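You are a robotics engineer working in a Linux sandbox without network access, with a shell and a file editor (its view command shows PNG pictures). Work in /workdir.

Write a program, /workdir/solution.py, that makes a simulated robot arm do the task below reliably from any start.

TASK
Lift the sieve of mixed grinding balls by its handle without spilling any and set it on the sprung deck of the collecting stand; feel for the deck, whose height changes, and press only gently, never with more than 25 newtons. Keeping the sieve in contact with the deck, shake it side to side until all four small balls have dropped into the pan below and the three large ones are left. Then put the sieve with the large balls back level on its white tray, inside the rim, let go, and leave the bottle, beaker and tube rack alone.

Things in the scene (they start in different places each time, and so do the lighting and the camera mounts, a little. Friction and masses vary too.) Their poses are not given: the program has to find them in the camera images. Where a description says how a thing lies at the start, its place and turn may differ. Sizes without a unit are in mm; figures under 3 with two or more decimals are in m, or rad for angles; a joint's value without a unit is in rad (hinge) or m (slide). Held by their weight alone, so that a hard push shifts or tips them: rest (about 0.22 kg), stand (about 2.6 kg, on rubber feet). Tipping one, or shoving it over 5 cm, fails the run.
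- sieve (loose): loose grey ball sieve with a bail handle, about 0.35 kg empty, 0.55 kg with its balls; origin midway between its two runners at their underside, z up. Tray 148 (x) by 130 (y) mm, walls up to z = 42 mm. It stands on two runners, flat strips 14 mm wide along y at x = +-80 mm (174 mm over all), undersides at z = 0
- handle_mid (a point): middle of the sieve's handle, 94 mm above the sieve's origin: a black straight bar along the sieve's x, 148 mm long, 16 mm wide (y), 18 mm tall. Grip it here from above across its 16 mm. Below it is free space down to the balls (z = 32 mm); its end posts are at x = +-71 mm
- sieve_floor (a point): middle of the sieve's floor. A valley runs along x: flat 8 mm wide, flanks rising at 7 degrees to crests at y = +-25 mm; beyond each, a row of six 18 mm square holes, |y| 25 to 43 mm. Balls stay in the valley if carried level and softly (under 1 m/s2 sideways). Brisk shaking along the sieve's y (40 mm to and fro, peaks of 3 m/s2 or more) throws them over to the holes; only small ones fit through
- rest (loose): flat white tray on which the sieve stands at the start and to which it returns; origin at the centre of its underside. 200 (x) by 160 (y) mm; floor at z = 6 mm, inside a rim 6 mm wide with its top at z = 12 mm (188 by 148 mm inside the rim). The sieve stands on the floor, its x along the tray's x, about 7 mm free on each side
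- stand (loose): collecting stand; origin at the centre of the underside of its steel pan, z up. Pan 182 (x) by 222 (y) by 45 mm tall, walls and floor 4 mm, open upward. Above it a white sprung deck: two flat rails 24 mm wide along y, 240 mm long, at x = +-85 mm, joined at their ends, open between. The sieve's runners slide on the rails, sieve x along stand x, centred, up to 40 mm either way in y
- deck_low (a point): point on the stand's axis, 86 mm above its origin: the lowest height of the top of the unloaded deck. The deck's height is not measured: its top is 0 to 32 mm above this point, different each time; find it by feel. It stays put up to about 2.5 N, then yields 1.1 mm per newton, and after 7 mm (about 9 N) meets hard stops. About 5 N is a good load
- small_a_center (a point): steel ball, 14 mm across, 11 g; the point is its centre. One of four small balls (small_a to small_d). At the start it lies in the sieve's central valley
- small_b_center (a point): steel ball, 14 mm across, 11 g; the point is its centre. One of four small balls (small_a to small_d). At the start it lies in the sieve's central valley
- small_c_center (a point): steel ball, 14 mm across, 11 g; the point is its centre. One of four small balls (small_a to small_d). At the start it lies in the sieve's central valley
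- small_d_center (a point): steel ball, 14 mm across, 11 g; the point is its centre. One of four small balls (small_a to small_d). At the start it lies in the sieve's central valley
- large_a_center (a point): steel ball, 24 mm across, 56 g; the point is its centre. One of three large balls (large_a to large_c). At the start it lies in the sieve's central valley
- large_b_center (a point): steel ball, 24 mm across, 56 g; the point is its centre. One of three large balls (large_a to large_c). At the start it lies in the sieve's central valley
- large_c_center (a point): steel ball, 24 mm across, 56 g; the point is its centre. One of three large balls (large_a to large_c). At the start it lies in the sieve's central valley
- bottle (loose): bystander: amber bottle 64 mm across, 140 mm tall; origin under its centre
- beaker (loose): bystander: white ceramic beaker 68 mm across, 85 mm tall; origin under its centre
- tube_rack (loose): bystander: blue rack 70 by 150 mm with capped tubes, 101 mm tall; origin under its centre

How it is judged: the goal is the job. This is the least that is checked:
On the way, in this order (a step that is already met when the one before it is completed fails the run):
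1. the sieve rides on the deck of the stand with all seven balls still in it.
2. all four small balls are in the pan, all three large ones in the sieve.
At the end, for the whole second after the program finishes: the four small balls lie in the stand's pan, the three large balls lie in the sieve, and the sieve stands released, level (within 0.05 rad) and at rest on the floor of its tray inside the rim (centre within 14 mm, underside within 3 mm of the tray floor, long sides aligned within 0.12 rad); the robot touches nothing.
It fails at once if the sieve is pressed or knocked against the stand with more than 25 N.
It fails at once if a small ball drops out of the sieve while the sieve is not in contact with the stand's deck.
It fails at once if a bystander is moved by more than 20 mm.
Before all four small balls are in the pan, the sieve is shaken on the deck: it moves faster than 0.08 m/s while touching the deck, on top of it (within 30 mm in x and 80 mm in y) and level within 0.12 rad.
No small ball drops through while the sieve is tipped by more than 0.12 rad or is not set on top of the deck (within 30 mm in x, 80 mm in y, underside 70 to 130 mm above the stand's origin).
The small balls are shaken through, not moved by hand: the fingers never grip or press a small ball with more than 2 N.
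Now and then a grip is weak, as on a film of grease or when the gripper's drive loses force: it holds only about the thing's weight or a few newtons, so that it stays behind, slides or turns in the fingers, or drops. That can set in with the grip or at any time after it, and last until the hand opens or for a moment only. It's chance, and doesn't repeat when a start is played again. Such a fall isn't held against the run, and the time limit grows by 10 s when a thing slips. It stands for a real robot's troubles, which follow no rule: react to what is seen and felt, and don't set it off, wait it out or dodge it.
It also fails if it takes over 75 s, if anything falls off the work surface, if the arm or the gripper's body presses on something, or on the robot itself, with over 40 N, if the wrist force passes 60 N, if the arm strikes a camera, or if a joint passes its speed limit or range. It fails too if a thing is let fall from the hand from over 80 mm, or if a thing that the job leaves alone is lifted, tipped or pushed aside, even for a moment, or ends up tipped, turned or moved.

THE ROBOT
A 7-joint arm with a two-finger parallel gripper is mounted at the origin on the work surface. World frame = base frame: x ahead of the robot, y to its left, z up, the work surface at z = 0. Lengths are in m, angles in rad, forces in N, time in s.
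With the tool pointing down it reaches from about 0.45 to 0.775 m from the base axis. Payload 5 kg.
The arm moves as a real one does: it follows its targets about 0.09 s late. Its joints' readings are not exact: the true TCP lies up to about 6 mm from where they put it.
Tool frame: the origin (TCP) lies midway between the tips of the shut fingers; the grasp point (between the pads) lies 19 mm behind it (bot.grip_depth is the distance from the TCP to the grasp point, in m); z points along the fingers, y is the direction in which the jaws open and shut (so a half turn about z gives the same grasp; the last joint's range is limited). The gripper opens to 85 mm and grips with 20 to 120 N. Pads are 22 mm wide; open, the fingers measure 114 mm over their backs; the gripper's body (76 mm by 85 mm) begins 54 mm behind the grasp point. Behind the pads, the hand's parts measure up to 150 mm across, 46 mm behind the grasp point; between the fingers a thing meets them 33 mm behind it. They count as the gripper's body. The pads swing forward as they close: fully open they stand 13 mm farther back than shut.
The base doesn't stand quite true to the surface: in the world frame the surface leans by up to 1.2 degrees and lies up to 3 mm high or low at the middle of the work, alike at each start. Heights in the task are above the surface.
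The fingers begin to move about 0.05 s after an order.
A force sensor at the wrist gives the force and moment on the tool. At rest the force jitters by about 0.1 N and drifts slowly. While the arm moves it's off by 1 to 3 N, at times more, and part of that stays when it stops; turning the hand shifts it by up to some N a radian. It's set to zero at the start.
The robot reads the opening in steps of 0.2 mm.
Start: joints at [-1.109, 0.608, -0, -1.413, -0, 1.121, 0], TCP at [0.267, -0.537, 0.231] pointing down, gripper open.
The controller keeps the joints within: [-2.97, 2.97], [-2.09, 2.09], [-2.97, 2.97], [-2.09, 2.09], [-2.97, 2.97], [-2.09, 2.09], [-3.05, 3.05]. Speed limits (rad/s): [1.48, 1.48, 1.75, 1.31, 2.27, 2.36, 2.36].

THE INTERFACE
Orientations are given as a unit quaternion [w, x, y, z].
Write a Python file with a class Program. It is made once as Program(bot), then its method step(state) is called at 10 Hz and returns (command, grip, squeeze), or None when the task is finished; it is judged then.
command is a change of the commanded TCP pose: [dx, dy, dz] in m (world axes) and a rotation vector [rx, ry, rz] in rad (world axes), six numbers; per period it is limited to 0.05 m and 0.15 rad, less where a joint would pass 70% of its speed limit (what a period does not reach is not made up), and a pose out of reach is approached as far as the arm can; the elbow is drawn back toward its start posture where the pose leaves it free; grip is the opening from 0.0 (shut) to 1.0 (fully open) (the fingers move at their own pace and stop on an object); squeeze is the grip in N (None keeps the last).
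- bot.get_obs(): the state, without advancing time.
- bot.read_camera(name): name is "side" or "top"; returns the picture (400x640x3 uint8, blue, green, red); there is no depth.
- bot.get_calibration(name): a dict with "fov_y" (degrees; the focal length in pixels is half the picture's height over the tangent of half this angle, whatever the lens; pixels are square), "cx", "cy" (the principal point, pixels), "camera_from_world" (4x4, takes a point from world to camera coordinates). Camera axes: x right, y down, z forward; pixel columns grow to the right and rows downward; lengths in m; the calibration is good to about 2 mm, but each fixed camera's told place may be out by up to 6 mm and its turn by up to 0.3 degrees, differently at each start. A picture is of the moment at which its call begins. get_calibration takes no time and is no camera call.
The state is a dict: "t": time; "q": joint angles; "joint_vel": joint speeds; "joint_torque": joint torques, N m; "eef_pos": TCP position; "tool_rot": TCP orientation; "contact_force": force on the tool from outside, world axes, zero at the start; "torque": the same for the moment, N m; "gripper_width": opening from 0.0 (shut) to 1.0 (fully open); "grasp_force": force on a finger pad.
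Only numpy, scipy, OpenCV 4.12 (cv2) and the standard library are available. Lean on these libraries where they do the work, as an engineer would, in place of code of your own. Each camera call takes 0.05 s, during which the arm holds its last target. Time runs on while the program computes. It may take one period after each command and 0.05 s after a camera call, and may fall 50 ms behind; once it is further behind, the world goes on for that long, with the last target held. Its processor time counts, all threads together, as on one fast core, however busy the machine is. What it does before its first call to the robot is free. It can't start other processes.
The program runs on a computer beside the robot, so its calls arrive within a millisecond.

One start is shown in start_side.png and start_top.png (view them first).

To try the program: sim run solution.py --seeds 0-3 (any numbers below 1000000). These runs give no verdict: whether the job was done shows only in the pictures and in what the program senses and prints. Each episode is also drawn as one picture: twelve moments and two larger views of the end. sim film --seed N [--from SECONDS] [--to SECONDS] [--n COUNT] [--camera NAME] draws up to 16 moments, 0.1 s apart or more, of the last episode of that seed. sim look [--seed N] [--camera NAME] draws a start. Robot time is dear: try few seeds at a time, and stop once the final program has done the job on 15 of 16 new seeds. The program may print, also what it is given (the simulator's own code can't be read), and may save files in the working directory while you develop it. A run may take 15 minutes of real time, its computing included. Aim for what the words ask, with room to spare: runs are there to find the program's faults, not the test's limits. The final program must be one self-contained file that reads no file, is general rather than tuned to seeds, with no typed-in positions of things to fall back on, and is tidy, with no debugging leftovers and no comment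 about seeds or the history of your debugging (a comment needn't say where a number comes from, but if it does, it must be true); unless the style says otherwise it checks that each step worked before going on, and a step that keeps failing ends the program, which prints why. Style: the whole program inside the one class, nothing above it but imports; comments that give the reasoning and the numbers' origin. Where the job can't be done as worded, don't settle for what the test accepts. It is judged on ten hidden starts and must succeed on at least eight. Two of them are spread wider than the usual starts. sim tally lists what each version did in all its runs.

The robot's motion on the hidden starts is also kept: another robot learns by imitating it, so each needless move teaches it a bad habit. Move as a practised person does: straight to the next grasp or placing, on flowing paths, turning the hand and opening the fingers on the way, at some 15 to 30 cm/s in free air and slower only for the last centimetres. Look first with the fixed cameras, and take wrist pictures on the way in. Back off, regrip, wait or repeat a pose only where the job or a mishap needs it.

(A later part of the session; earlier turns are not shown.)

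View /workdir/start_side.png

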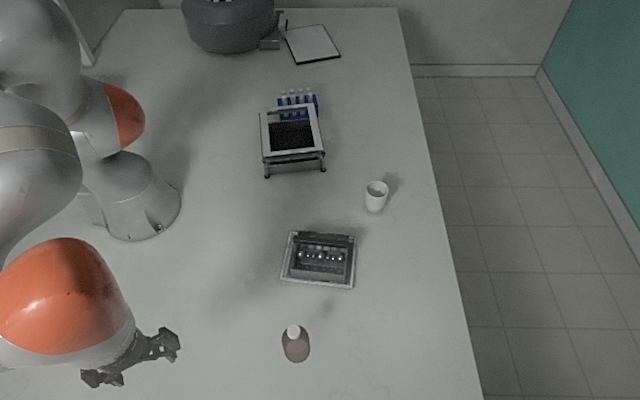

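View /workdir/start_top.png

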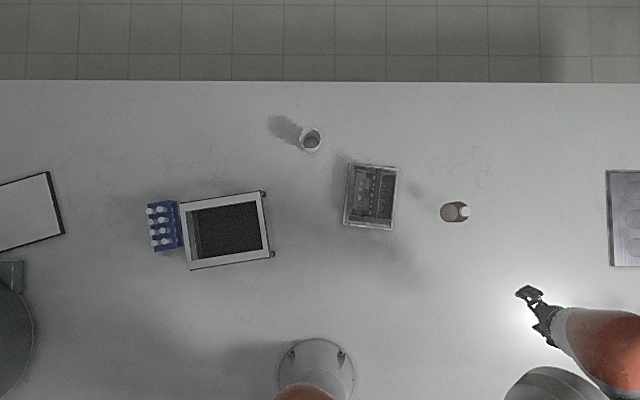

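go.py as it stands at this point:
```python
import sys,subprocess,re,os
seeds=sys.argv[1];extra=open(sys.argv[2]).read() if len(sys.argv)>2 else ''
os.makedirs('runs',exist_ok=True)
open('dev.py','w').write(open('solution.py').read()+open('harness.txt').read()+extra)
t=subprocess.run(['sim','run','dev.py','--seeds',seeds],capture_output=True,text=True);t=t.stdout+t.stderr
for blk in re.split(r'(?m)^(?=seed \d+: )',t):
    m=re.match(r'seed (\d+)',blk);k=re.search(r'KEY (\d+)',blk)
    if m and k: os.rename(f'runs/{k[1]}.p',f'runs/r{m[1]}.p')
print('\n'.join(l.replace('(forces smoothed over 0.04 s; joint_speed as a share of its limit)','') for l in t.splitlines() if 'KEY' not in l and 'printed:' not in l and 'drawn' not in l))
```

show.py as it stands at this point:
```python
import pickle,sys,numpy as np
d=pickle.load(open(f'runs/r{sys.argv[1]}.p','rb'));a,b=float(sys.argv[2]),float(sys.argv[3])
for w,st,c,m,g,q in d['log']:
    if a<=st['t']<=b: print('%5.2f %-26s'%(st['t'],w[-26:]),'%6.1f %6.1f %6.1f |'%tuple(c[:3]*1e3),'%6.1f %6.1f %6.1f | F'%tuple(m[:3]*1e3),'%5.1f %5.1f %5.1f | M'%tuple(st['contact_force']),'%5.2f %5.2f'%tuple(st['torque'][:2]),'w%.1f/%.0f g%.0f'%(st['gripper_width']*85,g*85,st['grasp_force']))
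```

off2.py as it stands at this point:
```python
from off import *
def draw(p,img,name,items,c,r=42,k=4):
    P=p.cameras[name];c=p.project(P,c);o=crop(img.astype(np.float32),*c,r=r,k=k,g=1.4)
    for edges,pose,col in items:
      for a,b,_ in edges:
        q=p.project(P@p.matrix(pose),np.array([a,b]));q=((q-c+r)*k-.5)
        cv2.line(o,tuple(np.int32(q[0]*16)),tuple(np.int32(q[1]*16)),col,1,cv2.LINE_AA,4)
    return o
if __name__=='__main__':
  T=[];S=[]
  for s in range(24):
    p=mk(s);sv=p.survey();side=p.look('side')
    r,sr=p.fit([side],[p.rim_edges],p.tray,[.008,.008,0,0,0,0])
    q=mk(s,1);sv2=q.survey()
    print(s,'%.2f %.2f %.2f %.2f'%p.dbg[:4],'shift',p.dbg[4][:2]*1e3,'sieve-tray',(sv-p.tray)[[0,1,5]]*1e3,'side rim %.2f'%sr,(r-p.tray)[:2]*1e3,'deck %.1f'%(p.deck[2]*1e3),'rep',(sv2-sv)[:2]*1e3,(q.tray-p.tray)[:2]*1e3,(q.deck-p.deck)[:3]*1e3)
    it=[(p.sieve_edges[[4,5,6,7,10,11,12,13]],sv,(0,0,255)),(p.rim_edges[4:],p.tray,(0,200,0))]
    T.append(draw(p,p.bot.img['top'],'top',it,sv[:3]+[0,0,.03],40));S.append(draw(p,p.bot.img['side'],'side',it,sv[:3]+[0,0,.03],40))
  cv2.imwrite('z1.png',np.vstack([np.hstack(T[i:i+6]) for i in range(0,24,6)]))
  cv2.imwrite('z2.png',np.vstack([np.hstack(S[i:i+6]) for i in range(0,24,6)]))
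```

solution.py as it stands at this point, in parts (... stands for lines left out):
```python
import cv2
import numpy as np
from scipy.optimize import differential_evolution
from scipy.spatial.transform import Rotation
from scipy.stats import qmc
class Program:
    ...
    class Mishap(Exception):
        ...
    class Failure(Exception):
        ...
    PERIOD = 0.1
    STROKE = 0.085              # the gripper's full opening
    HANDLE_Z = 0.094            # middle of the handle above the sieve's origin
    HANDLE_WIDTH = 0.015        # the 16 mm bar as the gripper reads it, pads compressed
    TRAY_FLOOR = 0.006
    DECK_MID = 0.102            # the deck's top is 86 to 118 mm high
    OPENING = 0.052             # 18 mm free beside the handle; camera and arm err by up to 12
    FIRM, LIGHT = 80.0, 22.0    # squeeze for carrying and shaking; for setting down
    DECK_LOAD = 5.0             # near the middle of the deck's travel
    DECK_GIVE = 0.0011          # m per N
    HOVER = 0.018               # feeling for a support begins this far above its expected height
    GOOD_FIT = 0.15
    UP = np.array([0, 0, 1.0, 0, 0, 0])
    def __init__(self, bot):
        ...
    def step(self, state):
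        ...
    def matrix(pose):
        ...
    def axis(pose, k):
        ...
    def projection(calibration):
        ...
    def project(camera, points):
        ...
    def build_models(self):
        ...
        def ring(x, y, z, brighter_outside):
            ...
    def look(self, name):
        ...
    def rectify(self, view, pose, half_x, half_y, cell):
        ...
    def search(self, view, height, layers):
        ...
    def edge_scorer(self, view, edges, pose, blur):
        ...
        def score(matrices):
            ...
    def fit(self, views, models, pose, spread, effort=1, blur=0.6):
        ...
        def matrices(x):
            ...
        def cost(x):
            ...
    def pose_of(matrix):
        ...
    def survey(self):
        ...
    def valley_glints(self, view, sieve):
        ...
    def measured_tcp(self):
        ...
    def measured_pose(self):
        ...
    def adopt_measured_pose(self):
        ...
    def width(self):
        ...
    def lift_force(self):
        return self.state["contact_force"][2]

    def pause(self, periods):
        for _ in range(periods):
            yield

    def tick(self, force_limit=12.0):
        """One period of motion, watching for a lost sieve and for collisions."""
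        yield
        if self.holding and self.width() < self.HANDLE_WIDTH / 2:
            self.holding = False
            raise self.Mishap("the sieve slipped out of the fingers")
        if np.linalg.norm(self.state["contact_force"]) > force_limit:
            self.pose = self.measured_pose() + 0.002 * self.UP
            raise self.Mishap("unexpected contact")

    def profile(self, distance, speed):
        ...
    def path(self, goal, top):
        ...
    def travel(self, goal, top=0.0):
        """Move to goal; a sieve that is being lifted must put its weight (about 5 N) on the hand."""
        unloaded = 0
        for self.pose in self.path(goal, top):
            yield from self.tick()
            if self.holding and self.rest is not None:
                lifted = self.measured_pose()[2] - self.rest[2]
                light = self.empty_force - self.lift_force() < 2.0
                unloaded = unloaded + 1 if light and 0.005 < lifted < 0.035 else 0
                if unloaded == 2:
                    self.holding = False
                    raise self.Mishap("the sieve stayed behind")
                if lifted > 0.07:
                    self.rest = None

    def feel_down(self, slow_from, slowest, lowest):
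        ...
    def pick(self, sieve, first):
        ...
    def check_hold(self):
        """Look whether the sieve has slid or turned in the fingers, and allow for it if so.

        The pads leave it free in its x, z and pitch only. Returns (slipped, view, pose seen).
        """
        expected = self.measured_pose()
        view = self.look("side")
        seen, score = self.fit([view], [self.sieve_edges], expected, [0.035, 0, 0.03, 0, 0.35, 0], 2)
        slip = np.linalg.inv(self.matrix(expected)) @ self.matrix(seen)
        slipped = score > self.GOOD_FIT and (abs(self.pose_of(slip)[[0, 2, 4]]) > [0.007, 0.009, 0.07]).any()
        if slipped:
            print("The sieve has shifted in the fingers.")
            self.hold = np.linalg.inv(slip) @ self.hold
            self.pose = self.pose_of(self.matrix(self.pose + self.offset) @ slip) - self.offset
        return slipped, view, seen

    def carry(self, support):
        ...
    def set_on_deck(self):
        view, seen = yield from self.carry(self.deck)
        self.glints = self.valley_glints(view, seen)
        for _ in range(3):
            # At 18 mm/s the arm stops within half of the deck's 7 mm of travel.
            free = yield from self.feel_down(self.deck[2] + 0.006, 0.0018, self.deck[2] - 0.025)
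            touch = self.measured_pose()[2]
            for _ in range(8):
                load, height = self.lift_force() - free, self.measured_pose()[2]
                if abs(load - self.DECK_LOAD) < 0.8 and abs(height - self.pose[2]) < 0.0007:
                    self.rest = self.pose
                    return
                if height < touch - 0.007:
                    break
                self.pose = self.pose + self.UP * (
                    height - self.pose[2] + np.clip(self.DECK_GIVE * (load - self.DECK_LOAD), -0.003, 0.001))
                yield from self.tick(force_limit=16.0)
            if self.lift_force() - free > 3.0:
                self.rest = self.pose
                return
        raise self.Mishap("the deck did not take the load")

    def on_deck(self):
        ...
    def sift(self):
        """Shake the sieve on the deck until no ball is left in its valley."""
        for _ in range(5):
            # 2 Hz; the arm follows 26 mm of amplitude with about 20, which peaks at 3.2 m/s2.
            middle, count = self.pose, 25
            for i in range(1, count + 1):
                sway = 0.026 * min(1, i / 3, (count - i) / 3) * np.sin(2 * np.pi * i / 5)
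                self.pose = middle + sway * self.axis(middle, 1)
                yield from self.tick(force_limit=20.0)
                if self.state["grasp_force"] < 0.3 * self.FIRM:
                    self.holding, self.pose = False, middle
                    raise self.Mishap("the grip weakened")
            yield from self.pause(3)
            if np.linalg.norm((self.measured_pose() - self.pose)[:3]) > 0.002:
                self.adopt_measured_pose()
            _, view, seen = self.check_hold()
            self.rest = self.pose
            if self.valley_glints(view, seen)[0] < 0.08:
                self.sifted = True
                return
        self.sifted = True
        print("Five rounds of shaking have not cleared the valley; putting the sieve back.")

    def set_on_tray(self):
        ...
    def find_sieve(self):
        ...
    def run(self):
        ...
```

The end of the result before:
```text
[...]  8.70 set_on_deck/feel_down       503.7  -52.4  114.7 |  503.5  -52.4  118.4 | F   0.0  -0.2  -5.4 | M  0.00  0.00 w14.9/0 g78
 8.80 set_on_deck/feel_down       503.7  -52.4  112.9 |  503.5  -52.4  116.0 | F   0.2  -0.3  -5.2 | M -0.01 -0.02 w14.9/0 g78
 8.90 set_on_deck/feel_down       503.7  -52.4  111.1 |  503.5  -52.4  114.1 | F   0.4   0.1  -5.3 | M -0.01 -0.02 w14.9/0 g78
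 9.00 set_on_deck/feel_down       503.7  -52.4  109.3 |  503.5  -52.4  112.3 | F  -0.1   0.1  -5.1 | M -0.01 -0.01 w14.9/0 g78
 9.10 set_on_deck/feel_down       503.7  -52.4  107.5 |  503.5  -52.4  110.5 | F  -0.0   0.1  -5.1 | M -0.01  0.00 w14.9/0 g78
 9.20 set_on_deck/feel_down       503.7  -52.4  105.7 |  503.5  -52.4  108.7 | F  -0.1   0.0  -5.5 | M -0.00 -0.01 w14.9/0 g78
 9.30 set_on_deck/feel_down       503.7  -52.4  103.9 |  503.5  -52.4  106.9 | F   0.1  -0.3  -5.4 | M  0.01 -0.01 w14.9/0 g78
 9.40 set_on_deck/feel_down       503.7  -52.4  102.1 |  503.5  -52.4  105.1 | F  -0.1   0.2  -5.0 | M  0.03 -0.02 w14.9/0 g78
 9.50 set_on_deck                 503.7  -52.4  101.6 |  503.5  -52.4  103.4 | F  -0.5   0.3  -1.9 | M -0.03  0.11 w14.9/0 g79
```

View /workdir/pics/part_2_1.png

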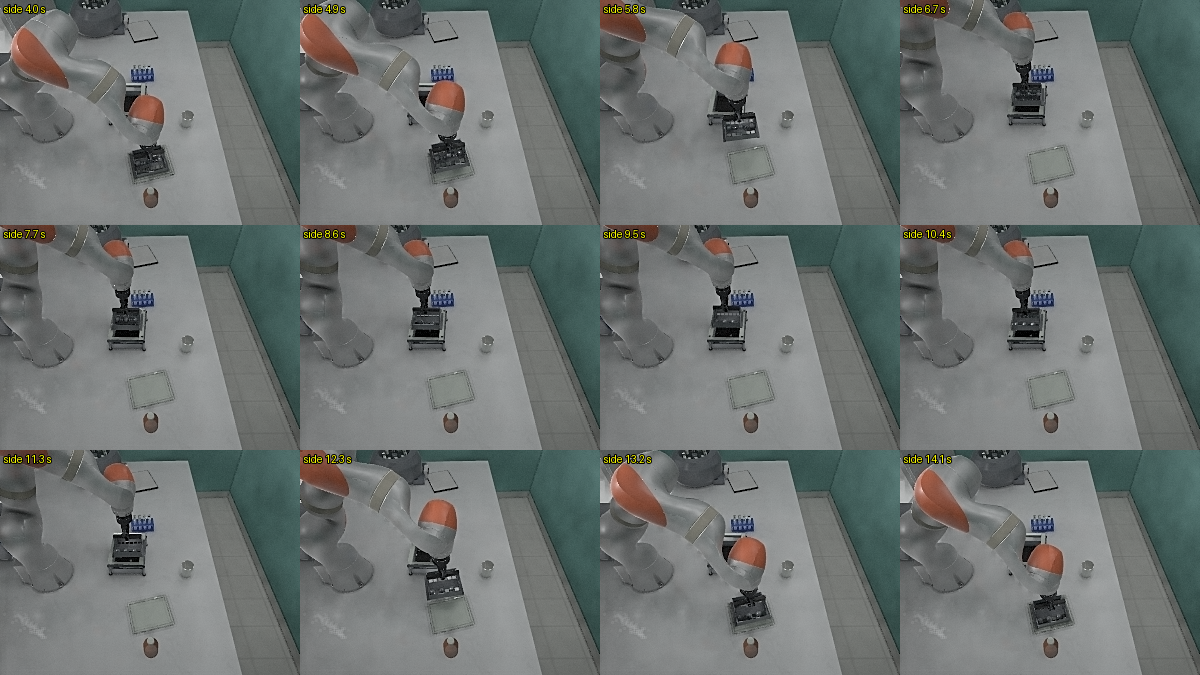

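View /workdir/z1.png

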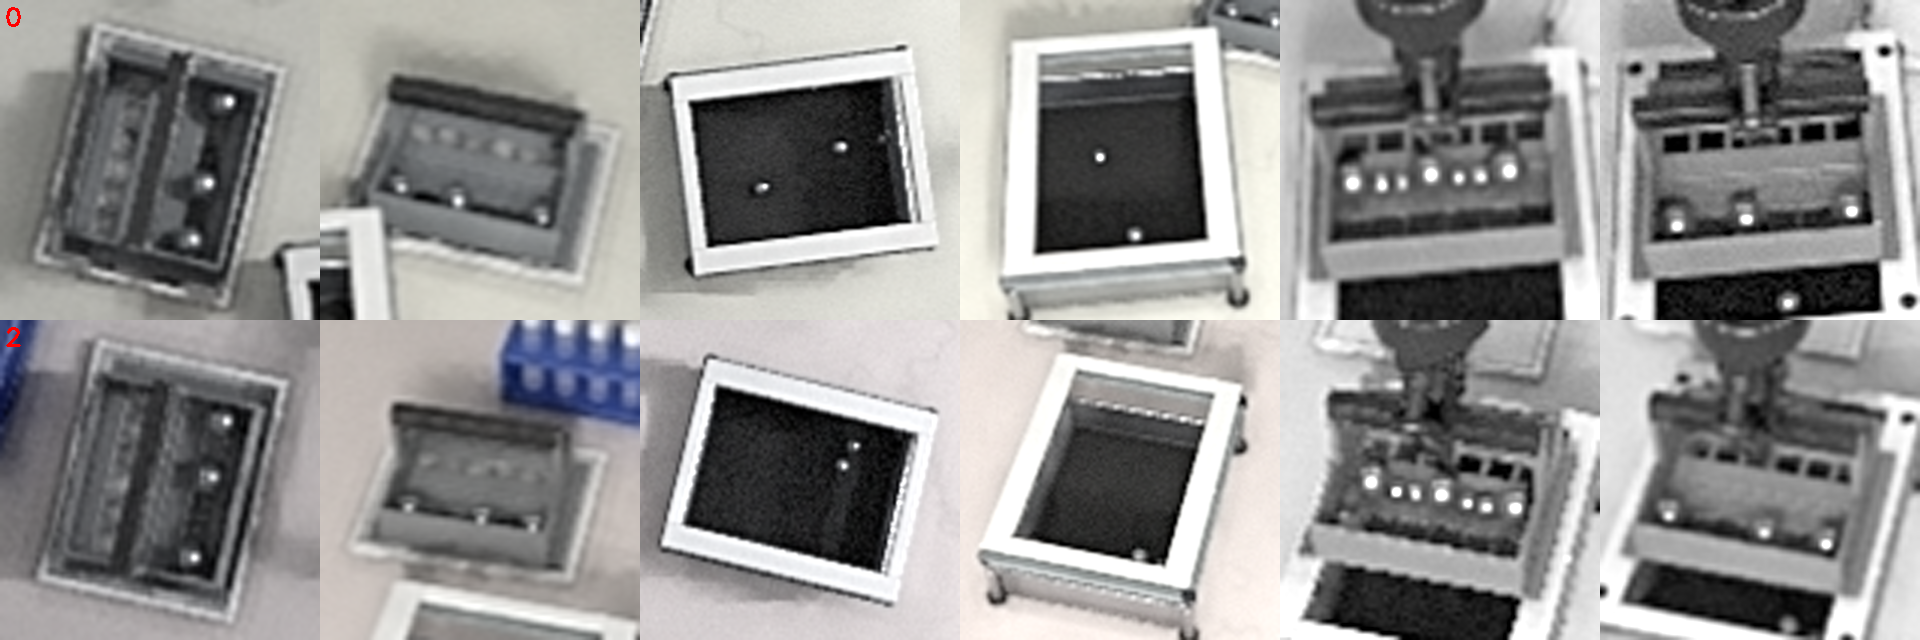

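```bash
cd /workdir; python3 go.py 1; python3 summ.py 1; python3 show.py 1 12.6 15; python3 - <<'E'
from off2 import *
rows=[]
for s in(0,2):
    d=pickle.load(open(f'runs/r{s}.p','rb'));d0=load(s);r=[]
    for n in('top','side'):
        e=np.mean(d['end'][n],0).astype('f4');b=avg(d0,n);c=Program.project(d['cameras'][n],d['deck'][:3]-[0,0,.05])
        r+=[crop(e,*c,50,5,3.5),crop((e-b)+40,*c,50,5,3)]
    rows.append(np.hstack(r))
cv2.imwrite('z2.png',np.vstack(rows))
d=pickle.load(open('runs/r1.p','rb'));p=mk(1);p.cameras=d['cameras'];r=[]
for (t,n,im),f in zip(d['pics'][2:],[f for f in d['fits'] if f[0]>0]):
    im=cv2.merge([np.exp(im.astype('f4'))-10]*3)*1.4;E=p.sieve_edges[[4,5,6,7,10,11,12,13]]
    r.append(np.vstack([draw(p,im,n,[(E,f[3],(0,200,0)),(E,f[4],(0,0,255))],f[3][:3]+[0,0,.04],45,5),draw(p,im,n,[],f[3][:3]+[0,0,.04],45,5)]))
cv2.imwrite('z3.png',np.hstack(r[:4]))
E
```

View /workdir/z2.png

View /workdir/z3.png

```text
seed 1: ran (10.8 s)
  peaks : {'wrist_N': 12.0, 'joint_speed': 0.28}
    At 4.6 s: unexpected contact.
    At 4.9 s: unexpected contact.
    At 5.4 s: unexpected contact.
    At 5.9 s: unexpected contact.
    At 6.1 s: unexpected contact.
    At 6.3 s: unexpected contact.
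    FAILURE six attempts have gone wrong
    done 6.3
1 run
== seed 1 T 6.3 off [ 1.  -4.5] start fits [63.2 27.1 14.5 41.  24.2 37.8 56.4]
    
Traceback (most recent call last):
  File "<stdin>", line 14, in <module>
ValueError: need at least one array to concatenate
```

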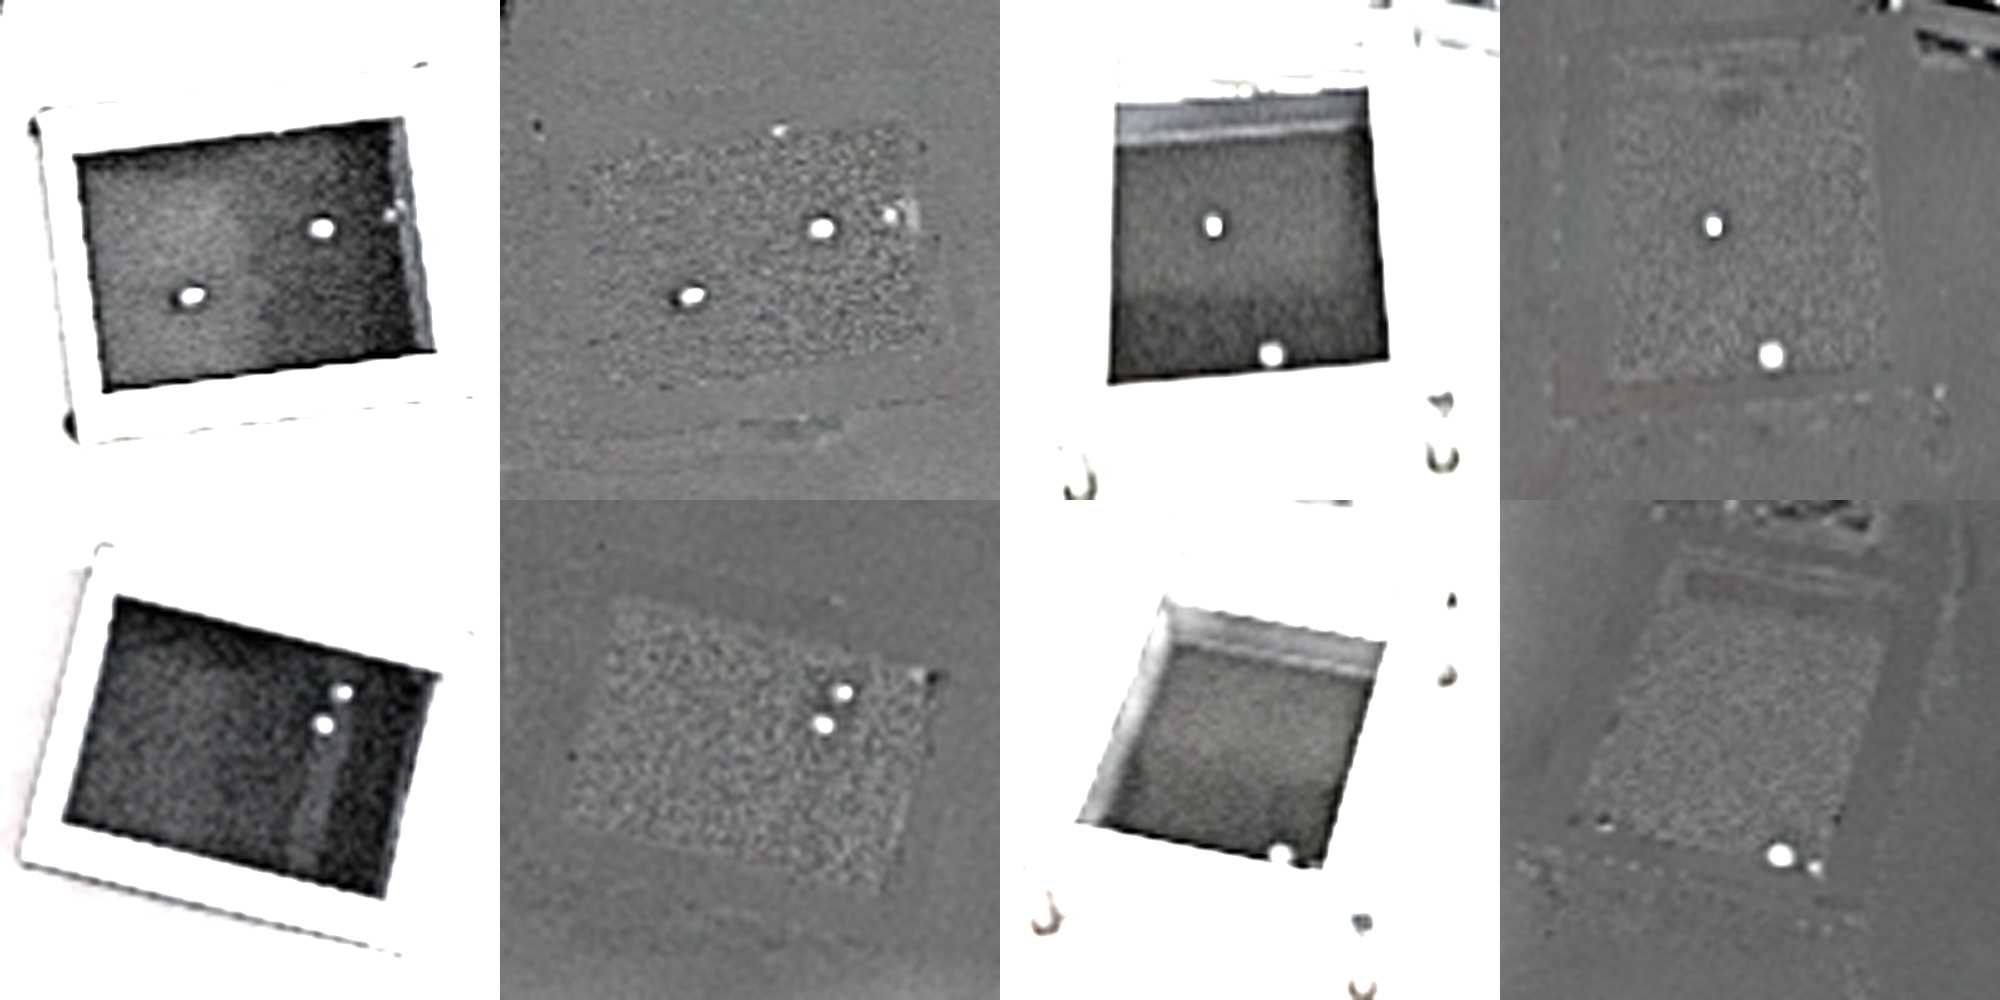

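```text
The path /workdir/z3.png does not exist. Please provide a valid path.
```

```bash
cd /workdir; python3 show.py 1 2.7 7; sim film --seed 1 --from 3.5 --to 7 --n 4 --camera side
```

```text
 2.70 pick/travel                 558.5 -248.4   10.4 |  558.4 -248.4   27.8 | F   0.2   0.7   0.3 | M  0.01 -0.00 w52.0/52 g0
 2.80 pick/travel                 558.5 -248.4    6.8 |  558.4 -248.3   16.8 | F   0.1   1.0  -0.1 | M  0.00 -0.01 w52.0/52 g0
 2.90 pick/travel                 558.5 -248.4    6.0 |  558.3 -248.3    9.9 | F  -0.2   1.1  -0.7 | M  0.00 -0.00 w52.0/52 g0
 3.00 pick/pause                  558.5 -248.4    6.0 |  558.3 -248.3    6.8 | F  -0.3   0.8  -0.1 | M  0.01  0.00 w52.0/52 g0
 3.10 pick/pause                  558.5 -248.4    6.0 |  558.4 -248.4    6.1 | F  -0.0   1.1   0.3 | M  0.00  0.00 w52.0/44 g0
 3.20 pick                        558.5 -248.4    6.0 |  558.4 -248.4    6.0 | F   0.4   1.2   0.2 | M -0.00  0.00 w46.1/40 g0
 3.30 pick                        558.5 -248.4    6.0 |  558.5 -248.4    6.0 | F  -0.1   0.6   0.3 | M -0.01 -0.01 w40.2/36 g0
 3.40 pick                        558.5 -248.4    6.0 |  558.5 -248.5    6.0 | F   0.1   0.5   1.2 | M -0.04 -0.01 w36.3/32 g0
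 3.50 pick                        558.5 -248.4    6.0 |  558.5 -248.6    6.1 | F   0.4   1.3   0.1 | M -0.06 -0.02 w32.2/28 g0
 3.60 pick                        558.5 -248.4    6.0 |  558.6 -248.6    6.1 | F   0.6   1.1  -0.3 | M -0.02 -0.02 w28.4/24 g0
 3.70 pick/pause                  558.5 -248.4    6.0 |  557.6 -244.1    6.1 | F   0.5   0.4   0.4 | M -0.22 -0.06 w24.3/24 g1
 3.80 pick/pause                  558.5 -248.4    6.0 |  557.8 -245.3    6.0 | F   0.5   1.8  -0.2 | M  0.04  0.01 w24.3/24 g0
 3.90 pick                        558.5 -248.4    6.0 |  558.4 -248.0    6.0 | F  -0.1   0.4   0.3 | M -0.05 -0.01 w24.3/0 g0
 4.00 pick                        558.5 -248.4    6.0 |  558.4 -248.4    6.0 | F   0.3   1.1   0.2 | M  0.00 -0.00 w18.4/0 g0
 4.10 set_on_deck/carry/travel    558.5 -248.4    6.7 |  558.5 -248.5    6.1 | F  -0.4   1.3   2.7 | M -0.05  0.07 w15.1/0 g78
 4.20 set_on_deck/carry/travel    558.5 -248.4    9.6 |  558.4 -248.4    6.2 | F   0.2   0.8  -5.4 | M -0.11 -0.06 w15.1/0 g78
 4.30 set_on_deck/carry/travel    558.5 -248.4   16.4 |  558.1 -248.3    7.3 | F  -3.6   0.5  -5.8 | M -0.06 -0.21 w15.1/0 g79
 4.40 set_on_deck/carry/travel    558.5 -248.4   27.7 |  558.1 -248.3   11.2 | F  -2.0  -1.6  -6.2 | M -0.37  0.42 w14.9/0 g83
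 4.50 set_on_deck/carry/travel    558.5 -248.4   42.9 |  558.1 -248.3   19.1 | F  -8.8   2.7  -5.0 | M  0.50 -1.50 w14.9/0 g84
 4.60 set_on_deck/carry/travel    558.1 -248.3   33.8 |  558.1 -248.3   31.3 | F  10.3   1.5  -7.8 | M -0.08  0.87 w14.9/0 g84
 4.70 set_on_deck/carry/travel    558.1 -248.3   36.1 |  558.8 -248.6   38.8 | F  -3.5  -1.9  -1.3 | M -0.29  0.03 w14.9/0 g85
 4.80 set_on_deck/carry/travel    558.1 -248.3   41.4 |  557.8 -248.2   35.0 | F  -4.1   4.0  -8.5 | M  0.54 -1.14 w14.9/0 g85
 4.90 set_on_deck/carry/travel    557.7 -248.1   40.2 |  557.7 -248.1   37.3 | F  10.4   0.1  -6.7 | M -0.43  1.53 w14.9/0 g85
 5.00 set_on_deck/carry/travel    557.7 -248.1   43.7 |  557.9 -248.2   40.4 | F  -9.1  -0.9  -2.9 | M  0.04 -0.83 w14.9/0 g85
 5.10 set_on_deck/carry/travel    557.7 -248.1   51.5 |  557.5 -248.0   41.1 | F   2.8   3.9  -9.7 | M  0.35 -0.32 w14.9/0 g85
 5.20 set_on_deck/carry/travel    557.7 -248.1   63.6 |  557.4 -248.0   45.6 | F   6.6  -1.1  -6.8 | M -0.56  1.41 w14.9/0 g85
 5.30 set_on_deck/carry/travel    557.6 -247.8   78.4 |  557.4 -248.0   54.4 | F -11.0   0.9  -4.6 | M  0.37 -1.43 w14.9/0 g85
 5.40 set_on_deck/carry/travel    557.4 -247.9   70.0 |  557.4 -247.9   66.9 | F   9.4   1.3  -8.4 | M -0.09  0.84 w14.9/0 g85
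 5.50 set_on_deck/carry/travel    557.4 -247.9   74.3 |  558.0 -248.1   74.5 | F  -5.9  -1.5  -0.9 | M -0.16 -0.34 w14.9/0 g86
 5.60 set_on_deck/carry/travel    557.3 -247.6   82.8 |  557.1 -247.8   71.7 | F   1.0   3.7 -10.7 | M  0.37 -0.42 w14.9/0 g85
 5.70 set_on_deck/carry/travel    556.9 -246.3   94.6 |  557.0 -247.7   76.3 | F   5.0  -1.8  -7.2 | M -0.54  1.28 w14.9/0 g85
 5.80 set_on_deck/carry/travel    555.7 -242.7  107.4 |  556.9 -247.1   85.5 | F  -8.8   2.0  -6.1 | M  0.48 -1.50 w14.9/0 g85
 5.90 set_on_deck/carry/travel    556.2 -244.9  100.5 |  556.3 -245.2   97.3 | F  10.6   0.3  -6.5 | M -0.43  1.52 w14.9/0 g85
 6.00 set_on_deck/carry/travel    555.8 -243.5  104.7 |  556.3 -243.8  104.1 | F -11.7   1.5  -0.3 | M  0.46 -1.48 w14.9/0 g86
 6.10 set_on_deck/carry/travel    555.6 -243.9  105.0 |  555.7 -244.2  102.0 | F  11.1   0.7  -8.0 | M -0.36  1.40 w14.9/0 g85
 6.20 set_on_deck/carry/travel    555.1 -242.6  108.7 |  555.5 -243.7  104.2 | F -10.9   0.7  -3.2 | M  0.21 -1.15 w14.9/0 g86
picture: /workdir/pics/part_3_1.png
```

```bash
cd /workdir; sim film --seed 1 --from 4.0 --to 5.5 --n 16 --camera side; python3 - <<'E'
import cv2,numpy as np
a=cv2.imread('pics/part_4_1.png')
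H,W=a.shape[0]//4,a.shape[1]//4
o=[[cv2.resize(a[r*H+int(.55*H):r*H+int(.85*H),c*W+int(.38*W):c*W+int(.62*W)],(400,370),interpolation=cv2.INTER_CUBIC) for c in range(4)] for r in range(4)]
cv2.imwrite('z1.png',cv2.convertScaleAbs(np.vstack([np.hstack(r) for r in o]),alpha=1.9))
import pickle
np.set_printoptions(precision=3,suppress=True,linewidth=200)
d=pickle.load(open('runs/r1.p','rb'))
for l in d['log']:
    if 3.9<l[1]['t']<5.3: print(round(l[1]['t'],1),l[2][3:],l[3][3:],l[1]['joint_vel'],l[1]['torque'])
E
```

View /workdir/z1.png

```text
picture: /workdir/pics/part_4_1.png
4.0 [0.    0.    0.211] [-0.    -0.     0.211] [ 0.03  -0.002 -0.046  0.001  0.045  0.    -0.028] [ 0.005 -0.     0.015]
4.1 [0.    0.    0.211] [-0.    -0.     0.211] [ 0.027 -0.003 -0.048  0.001  0.04  -0.001 -0.028] [-0.052  0.072 -0.006]
4.2 [0.    0.    0.211] [0.    0.    0.211] [ 0.028 -0.007 -0.039 -0.003  0.042  0.005 -0.032] [-0.114 -0.064  0.016]
4.3 [0.    0.    0.211] [0.    0.001 0.211] [ 0.022 -0.04  -0.044 -0.005  0.106 -0.096 -0.037] [-0.056 -0.208  0.017]
4.4 [0.    0.    0.211] [0.001 0.001 0.211] [ 0.021 -0.1   -0.049 -0.001  0.142 -0.105 -0.076] [-0.367  0.42  -0.019]
4.5 [0.    0.    0.211] [0.001 0.001 0.211] [ 0.009 -0.161 -0.011  0.015  0.126  0.012 -0.   ] [ 0.5   -1.497  0.084]
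4.6 [0.001 0.001 0.211] [0.001 0.001 0.211] [ 0.015 -0.204 -0.019  0.052 -0.096  0.565 -0.028] [-0.078  0.868  0.004]
4.7 [0.001 0.001 0.211] [-0.001 -0.001  0.211] [ 0.027  0.036 -0.056 -0.024  0.158 -0.314 -0.058] [-0.288  0.03   0.009]
4.8 [0.001 0.001 0.211] [0.001 0.001 0.211] [ 0.021  0.005 -0.018 -0.002  0.016  0.02   0.032] [ 0.538 -1.137  0.072]
4.9 [0.001 0.002 0.211] [0.001 0.002 0.211] [ 0.022 -0.064 -0.04   0.024 -0.075  0.317 -0.056] [-0.427  1.53  -0.031]
5.0 [0.001 0.002 0.211] [0.001 0.001 0.211] [ 0.02  -0.019 -0.034 -0.014  0.192 -0.308 -0.031] [ 0.039 -0.829  0.023]
5.1 [0.001 0.002 0.211] [0.001 0.002 0.211] [ 0.019 -0.03  -0.012  0.015 -0.083  0.249  0.031] [ 0.346 -0.324  0.051]
5.2 [0.001 0.002 0.211] [0.002 0.002 0.211] [ 0.02  -0.102 -0.041  0.026  0.018  0.171 -0.072] [-0.556  1.414 -0.025]
```

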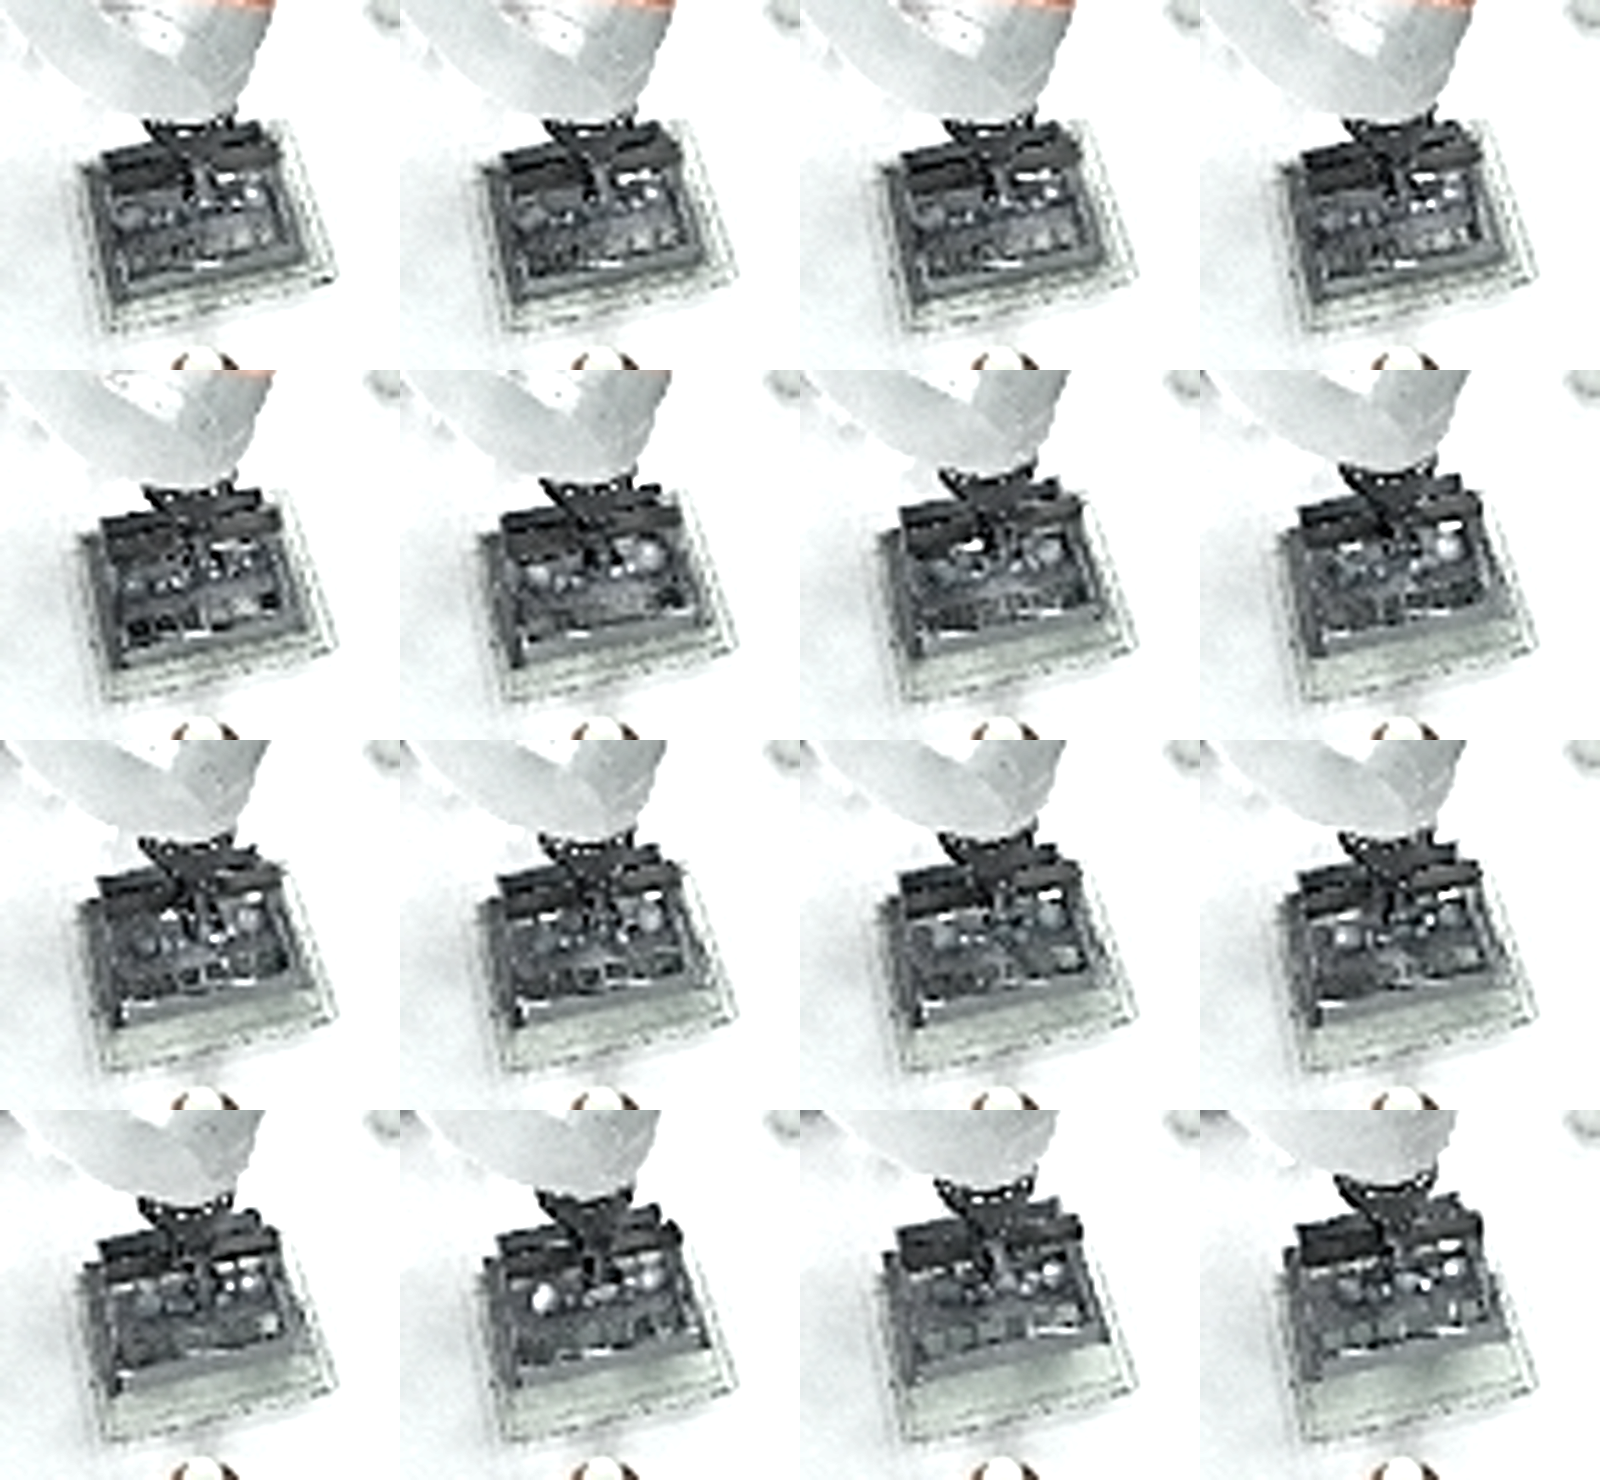

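```bash
cd /workdir; python3 - <<'E'
s=open('solution.py').read()
s=s.replace("def tick(self, force_limit=12.0)","def tick(self, force_limit=20.0)").replace("force_limit=16.0","").replace("self.tick(force_limit=20.0)","self.tick()")
s=s.replace("""        seen, score = self.fit([view], [self.sieve_edges], expected, [0.035, 0, 0.03, 0, 0.35, 0], 2)
""","""        # It can slide down by 30 mm before it drops, but not up.
        seen, score = self.fit([view], [self.sieve_edges], expected - 0.012 * self.UP,
                               [0.035, 0, 0.018, 0, 0.35, 0], 2)
""")
s=s.replace("self.valley_glints(view, seen)[0] < 0.08","self.valley_glints(view, seen)[0] < 0.13")
open('solution.py','w').write(s)
E
cat > vib.py <<'E'
import pickle,sys,numpy as np
for s in sys.argv[1:]:
    L=pickle.load(open(f'runs/r{s}.p','rb'))['log'];F=np.array([l[1]['contact_force'][0] for l in L]);t=np.array([l[1]['t'] for l in L]);g=np.array([l[1]['grasp_force'] for l in L])
    print(s,'dFx',[round(float(np.abs(np.diff(F[(t>=a)&(t<a+1)])).mean()),1) for a in range(int(t[-1]))],'\n  grip',[int(np.median(g[(t>=a)&(t<a+1)])) for a in range(int(t[-1]))])
E
python3 vib.py 0 2; for i in 1 2; do python3 go.py 1; python3 summ.py 1; python3 vib.py 1; cp runs/r1.p runs/r1_$i.p; done
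```

```text
0 dFx [0.6, 0.5, 0.6, 0.6, 0.4, 1.5, 2.1, 0.9, 1.2, 0.6, 1.0, 0.6, 1.4, 0.7, 0.5, 1.3, 1.1, 0.4, 0.9, 1.6, 1.0, 2.4, 1.3, 0.3, 0.5] 
  grip [0, 0, 0, 0, 0, 78, 78, 78, 78, 78, 90, 92, 92, 92, 92, 92, 92, 92, 92, 92, 91, 90, 90, 90, 0]
2 dFx [0.3, 0.6, 0.6, 0.8, 0.6, 0.1, 0.5, 0.7, 0.3, 0.4, 1.0, 1.4, 0.3, 1.1, 1.0, 1.0, 0.6] 
  grip [0, 0, 0, 0, 0, 0, 78, 78, 78, 78, 80, 87, 87, 86, 86, 86, 0]
seed 1: ran (24.85 s)
  peaks : {'wrist_N': 21.29, 'joint_speed': 0.39}
    The sieve has shifted in the fingers.
    The sieve has shifted in the fingers.
    done 20.1
1 run
== seed 1 T 20.1 off [ 1.  -4.5] start fits [63.2 27.1 14.5 41.  24.2 37.8 56.4]
   seat-deck 0.6 load 5.0..7.9 mean 6.5 tray touch 12.4 glints [[49, 28, 21, 20, 9, 7], [14, 8, 4, 3, 3, 3], [3, 3, 3, 3, 2, 2]]
    t7 0.41 [ 0.3 -0.  18.  27.4] | t12 0.40 [ 0.   0.  17.9  7.3] | t14 0.41 [ 0.3 -0.  18.   6.9] | t17 0.23 [-4.3 -1.  18.  79. ] | t18 0.24 [  4.2   0.9  17.3 -80.9] | t18 0.27 [-3.9 -0.9 18.  64.7] | t20 0.31 [-2.2  5.9  0.   0. ] | t20 0.30 [1.3 3.2 0.  0. ]
1 dFx [0.2, 0.7, 0.3, 0.3, 6.5, 10.4, 4.2, 4.9, 3.2, 0.9, 0.8, 0.9, 1.4, 1.6, 2.2, 4.1, 10.0, 3.8, 5.1, 0.5] 
  grip [0, 0, 0, 0, 83, 86, 87, 86, 58, 81, 89, 89, 90, 92, 92, 99, 96, 95, 95, 0]
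seed 1: ran (28.9 s, 0.2 s of it while the program computed)
  peaks : {'wrist_N': 15.49, 'joint_speed': 0.38}
    At 12.7 s: the sieve stayed behind.
    The sieve has shifted in the fingers.
    done 24.1
1 run
== seed 1 T 24.1 off [ 1.  -4.5] start fits [63.2 27.1 14.5 41.  24.2 37.8 56.4]
   seat-deck 1.0 load 1.9..12.9 mean 5.8 tray touch 16.9 glints [[47, 33, 27, 23, 15, 7], [5, 3, 3, 3, 2, 1]]
    t7 0.40 [ 0.7 -0.  18.  27.2] | t11 0.41 [ 0.9 -0.  17.9 -5.3] | t13 0.20 [17.8 -2.5  0.   0. ] | t16 0.16 [ 0.1 -0.2  0.   0. ] | t16 0.43 [ 11.6   8.3 -53.1   0. ] | t16 0.42 [ -0.2  -4.9   0.2 -32.6] | t22 0.28 [ -5.7  -1.4  18.  118.2] | t23 0.26 [  4.5   1.1  16.6 -59.2] | t24 0.35 [4.4 7.4 0.  0. ] | t24 0.31 [ 0.2 -0.4  0.   0. ]
1 dFx [0.3, 0.7, 0.4, 0.3, 5.6, 9.5, 5.0, 4.6, 6.1, 6.4, 5.5, 7.8, 10.2, 0.3, 0.4, 0.4, 0.6, 0.5, 0.2, 1.9, 1.5, 1.5, 1.1, 0.3] 
  grip [0, 0, 0, 0, 83, 86, 87, 86, 85, 93, 103, 103, 104, 0, 0, 0, 0, 0, 0, 77, 78, 78, 78, 0]
```

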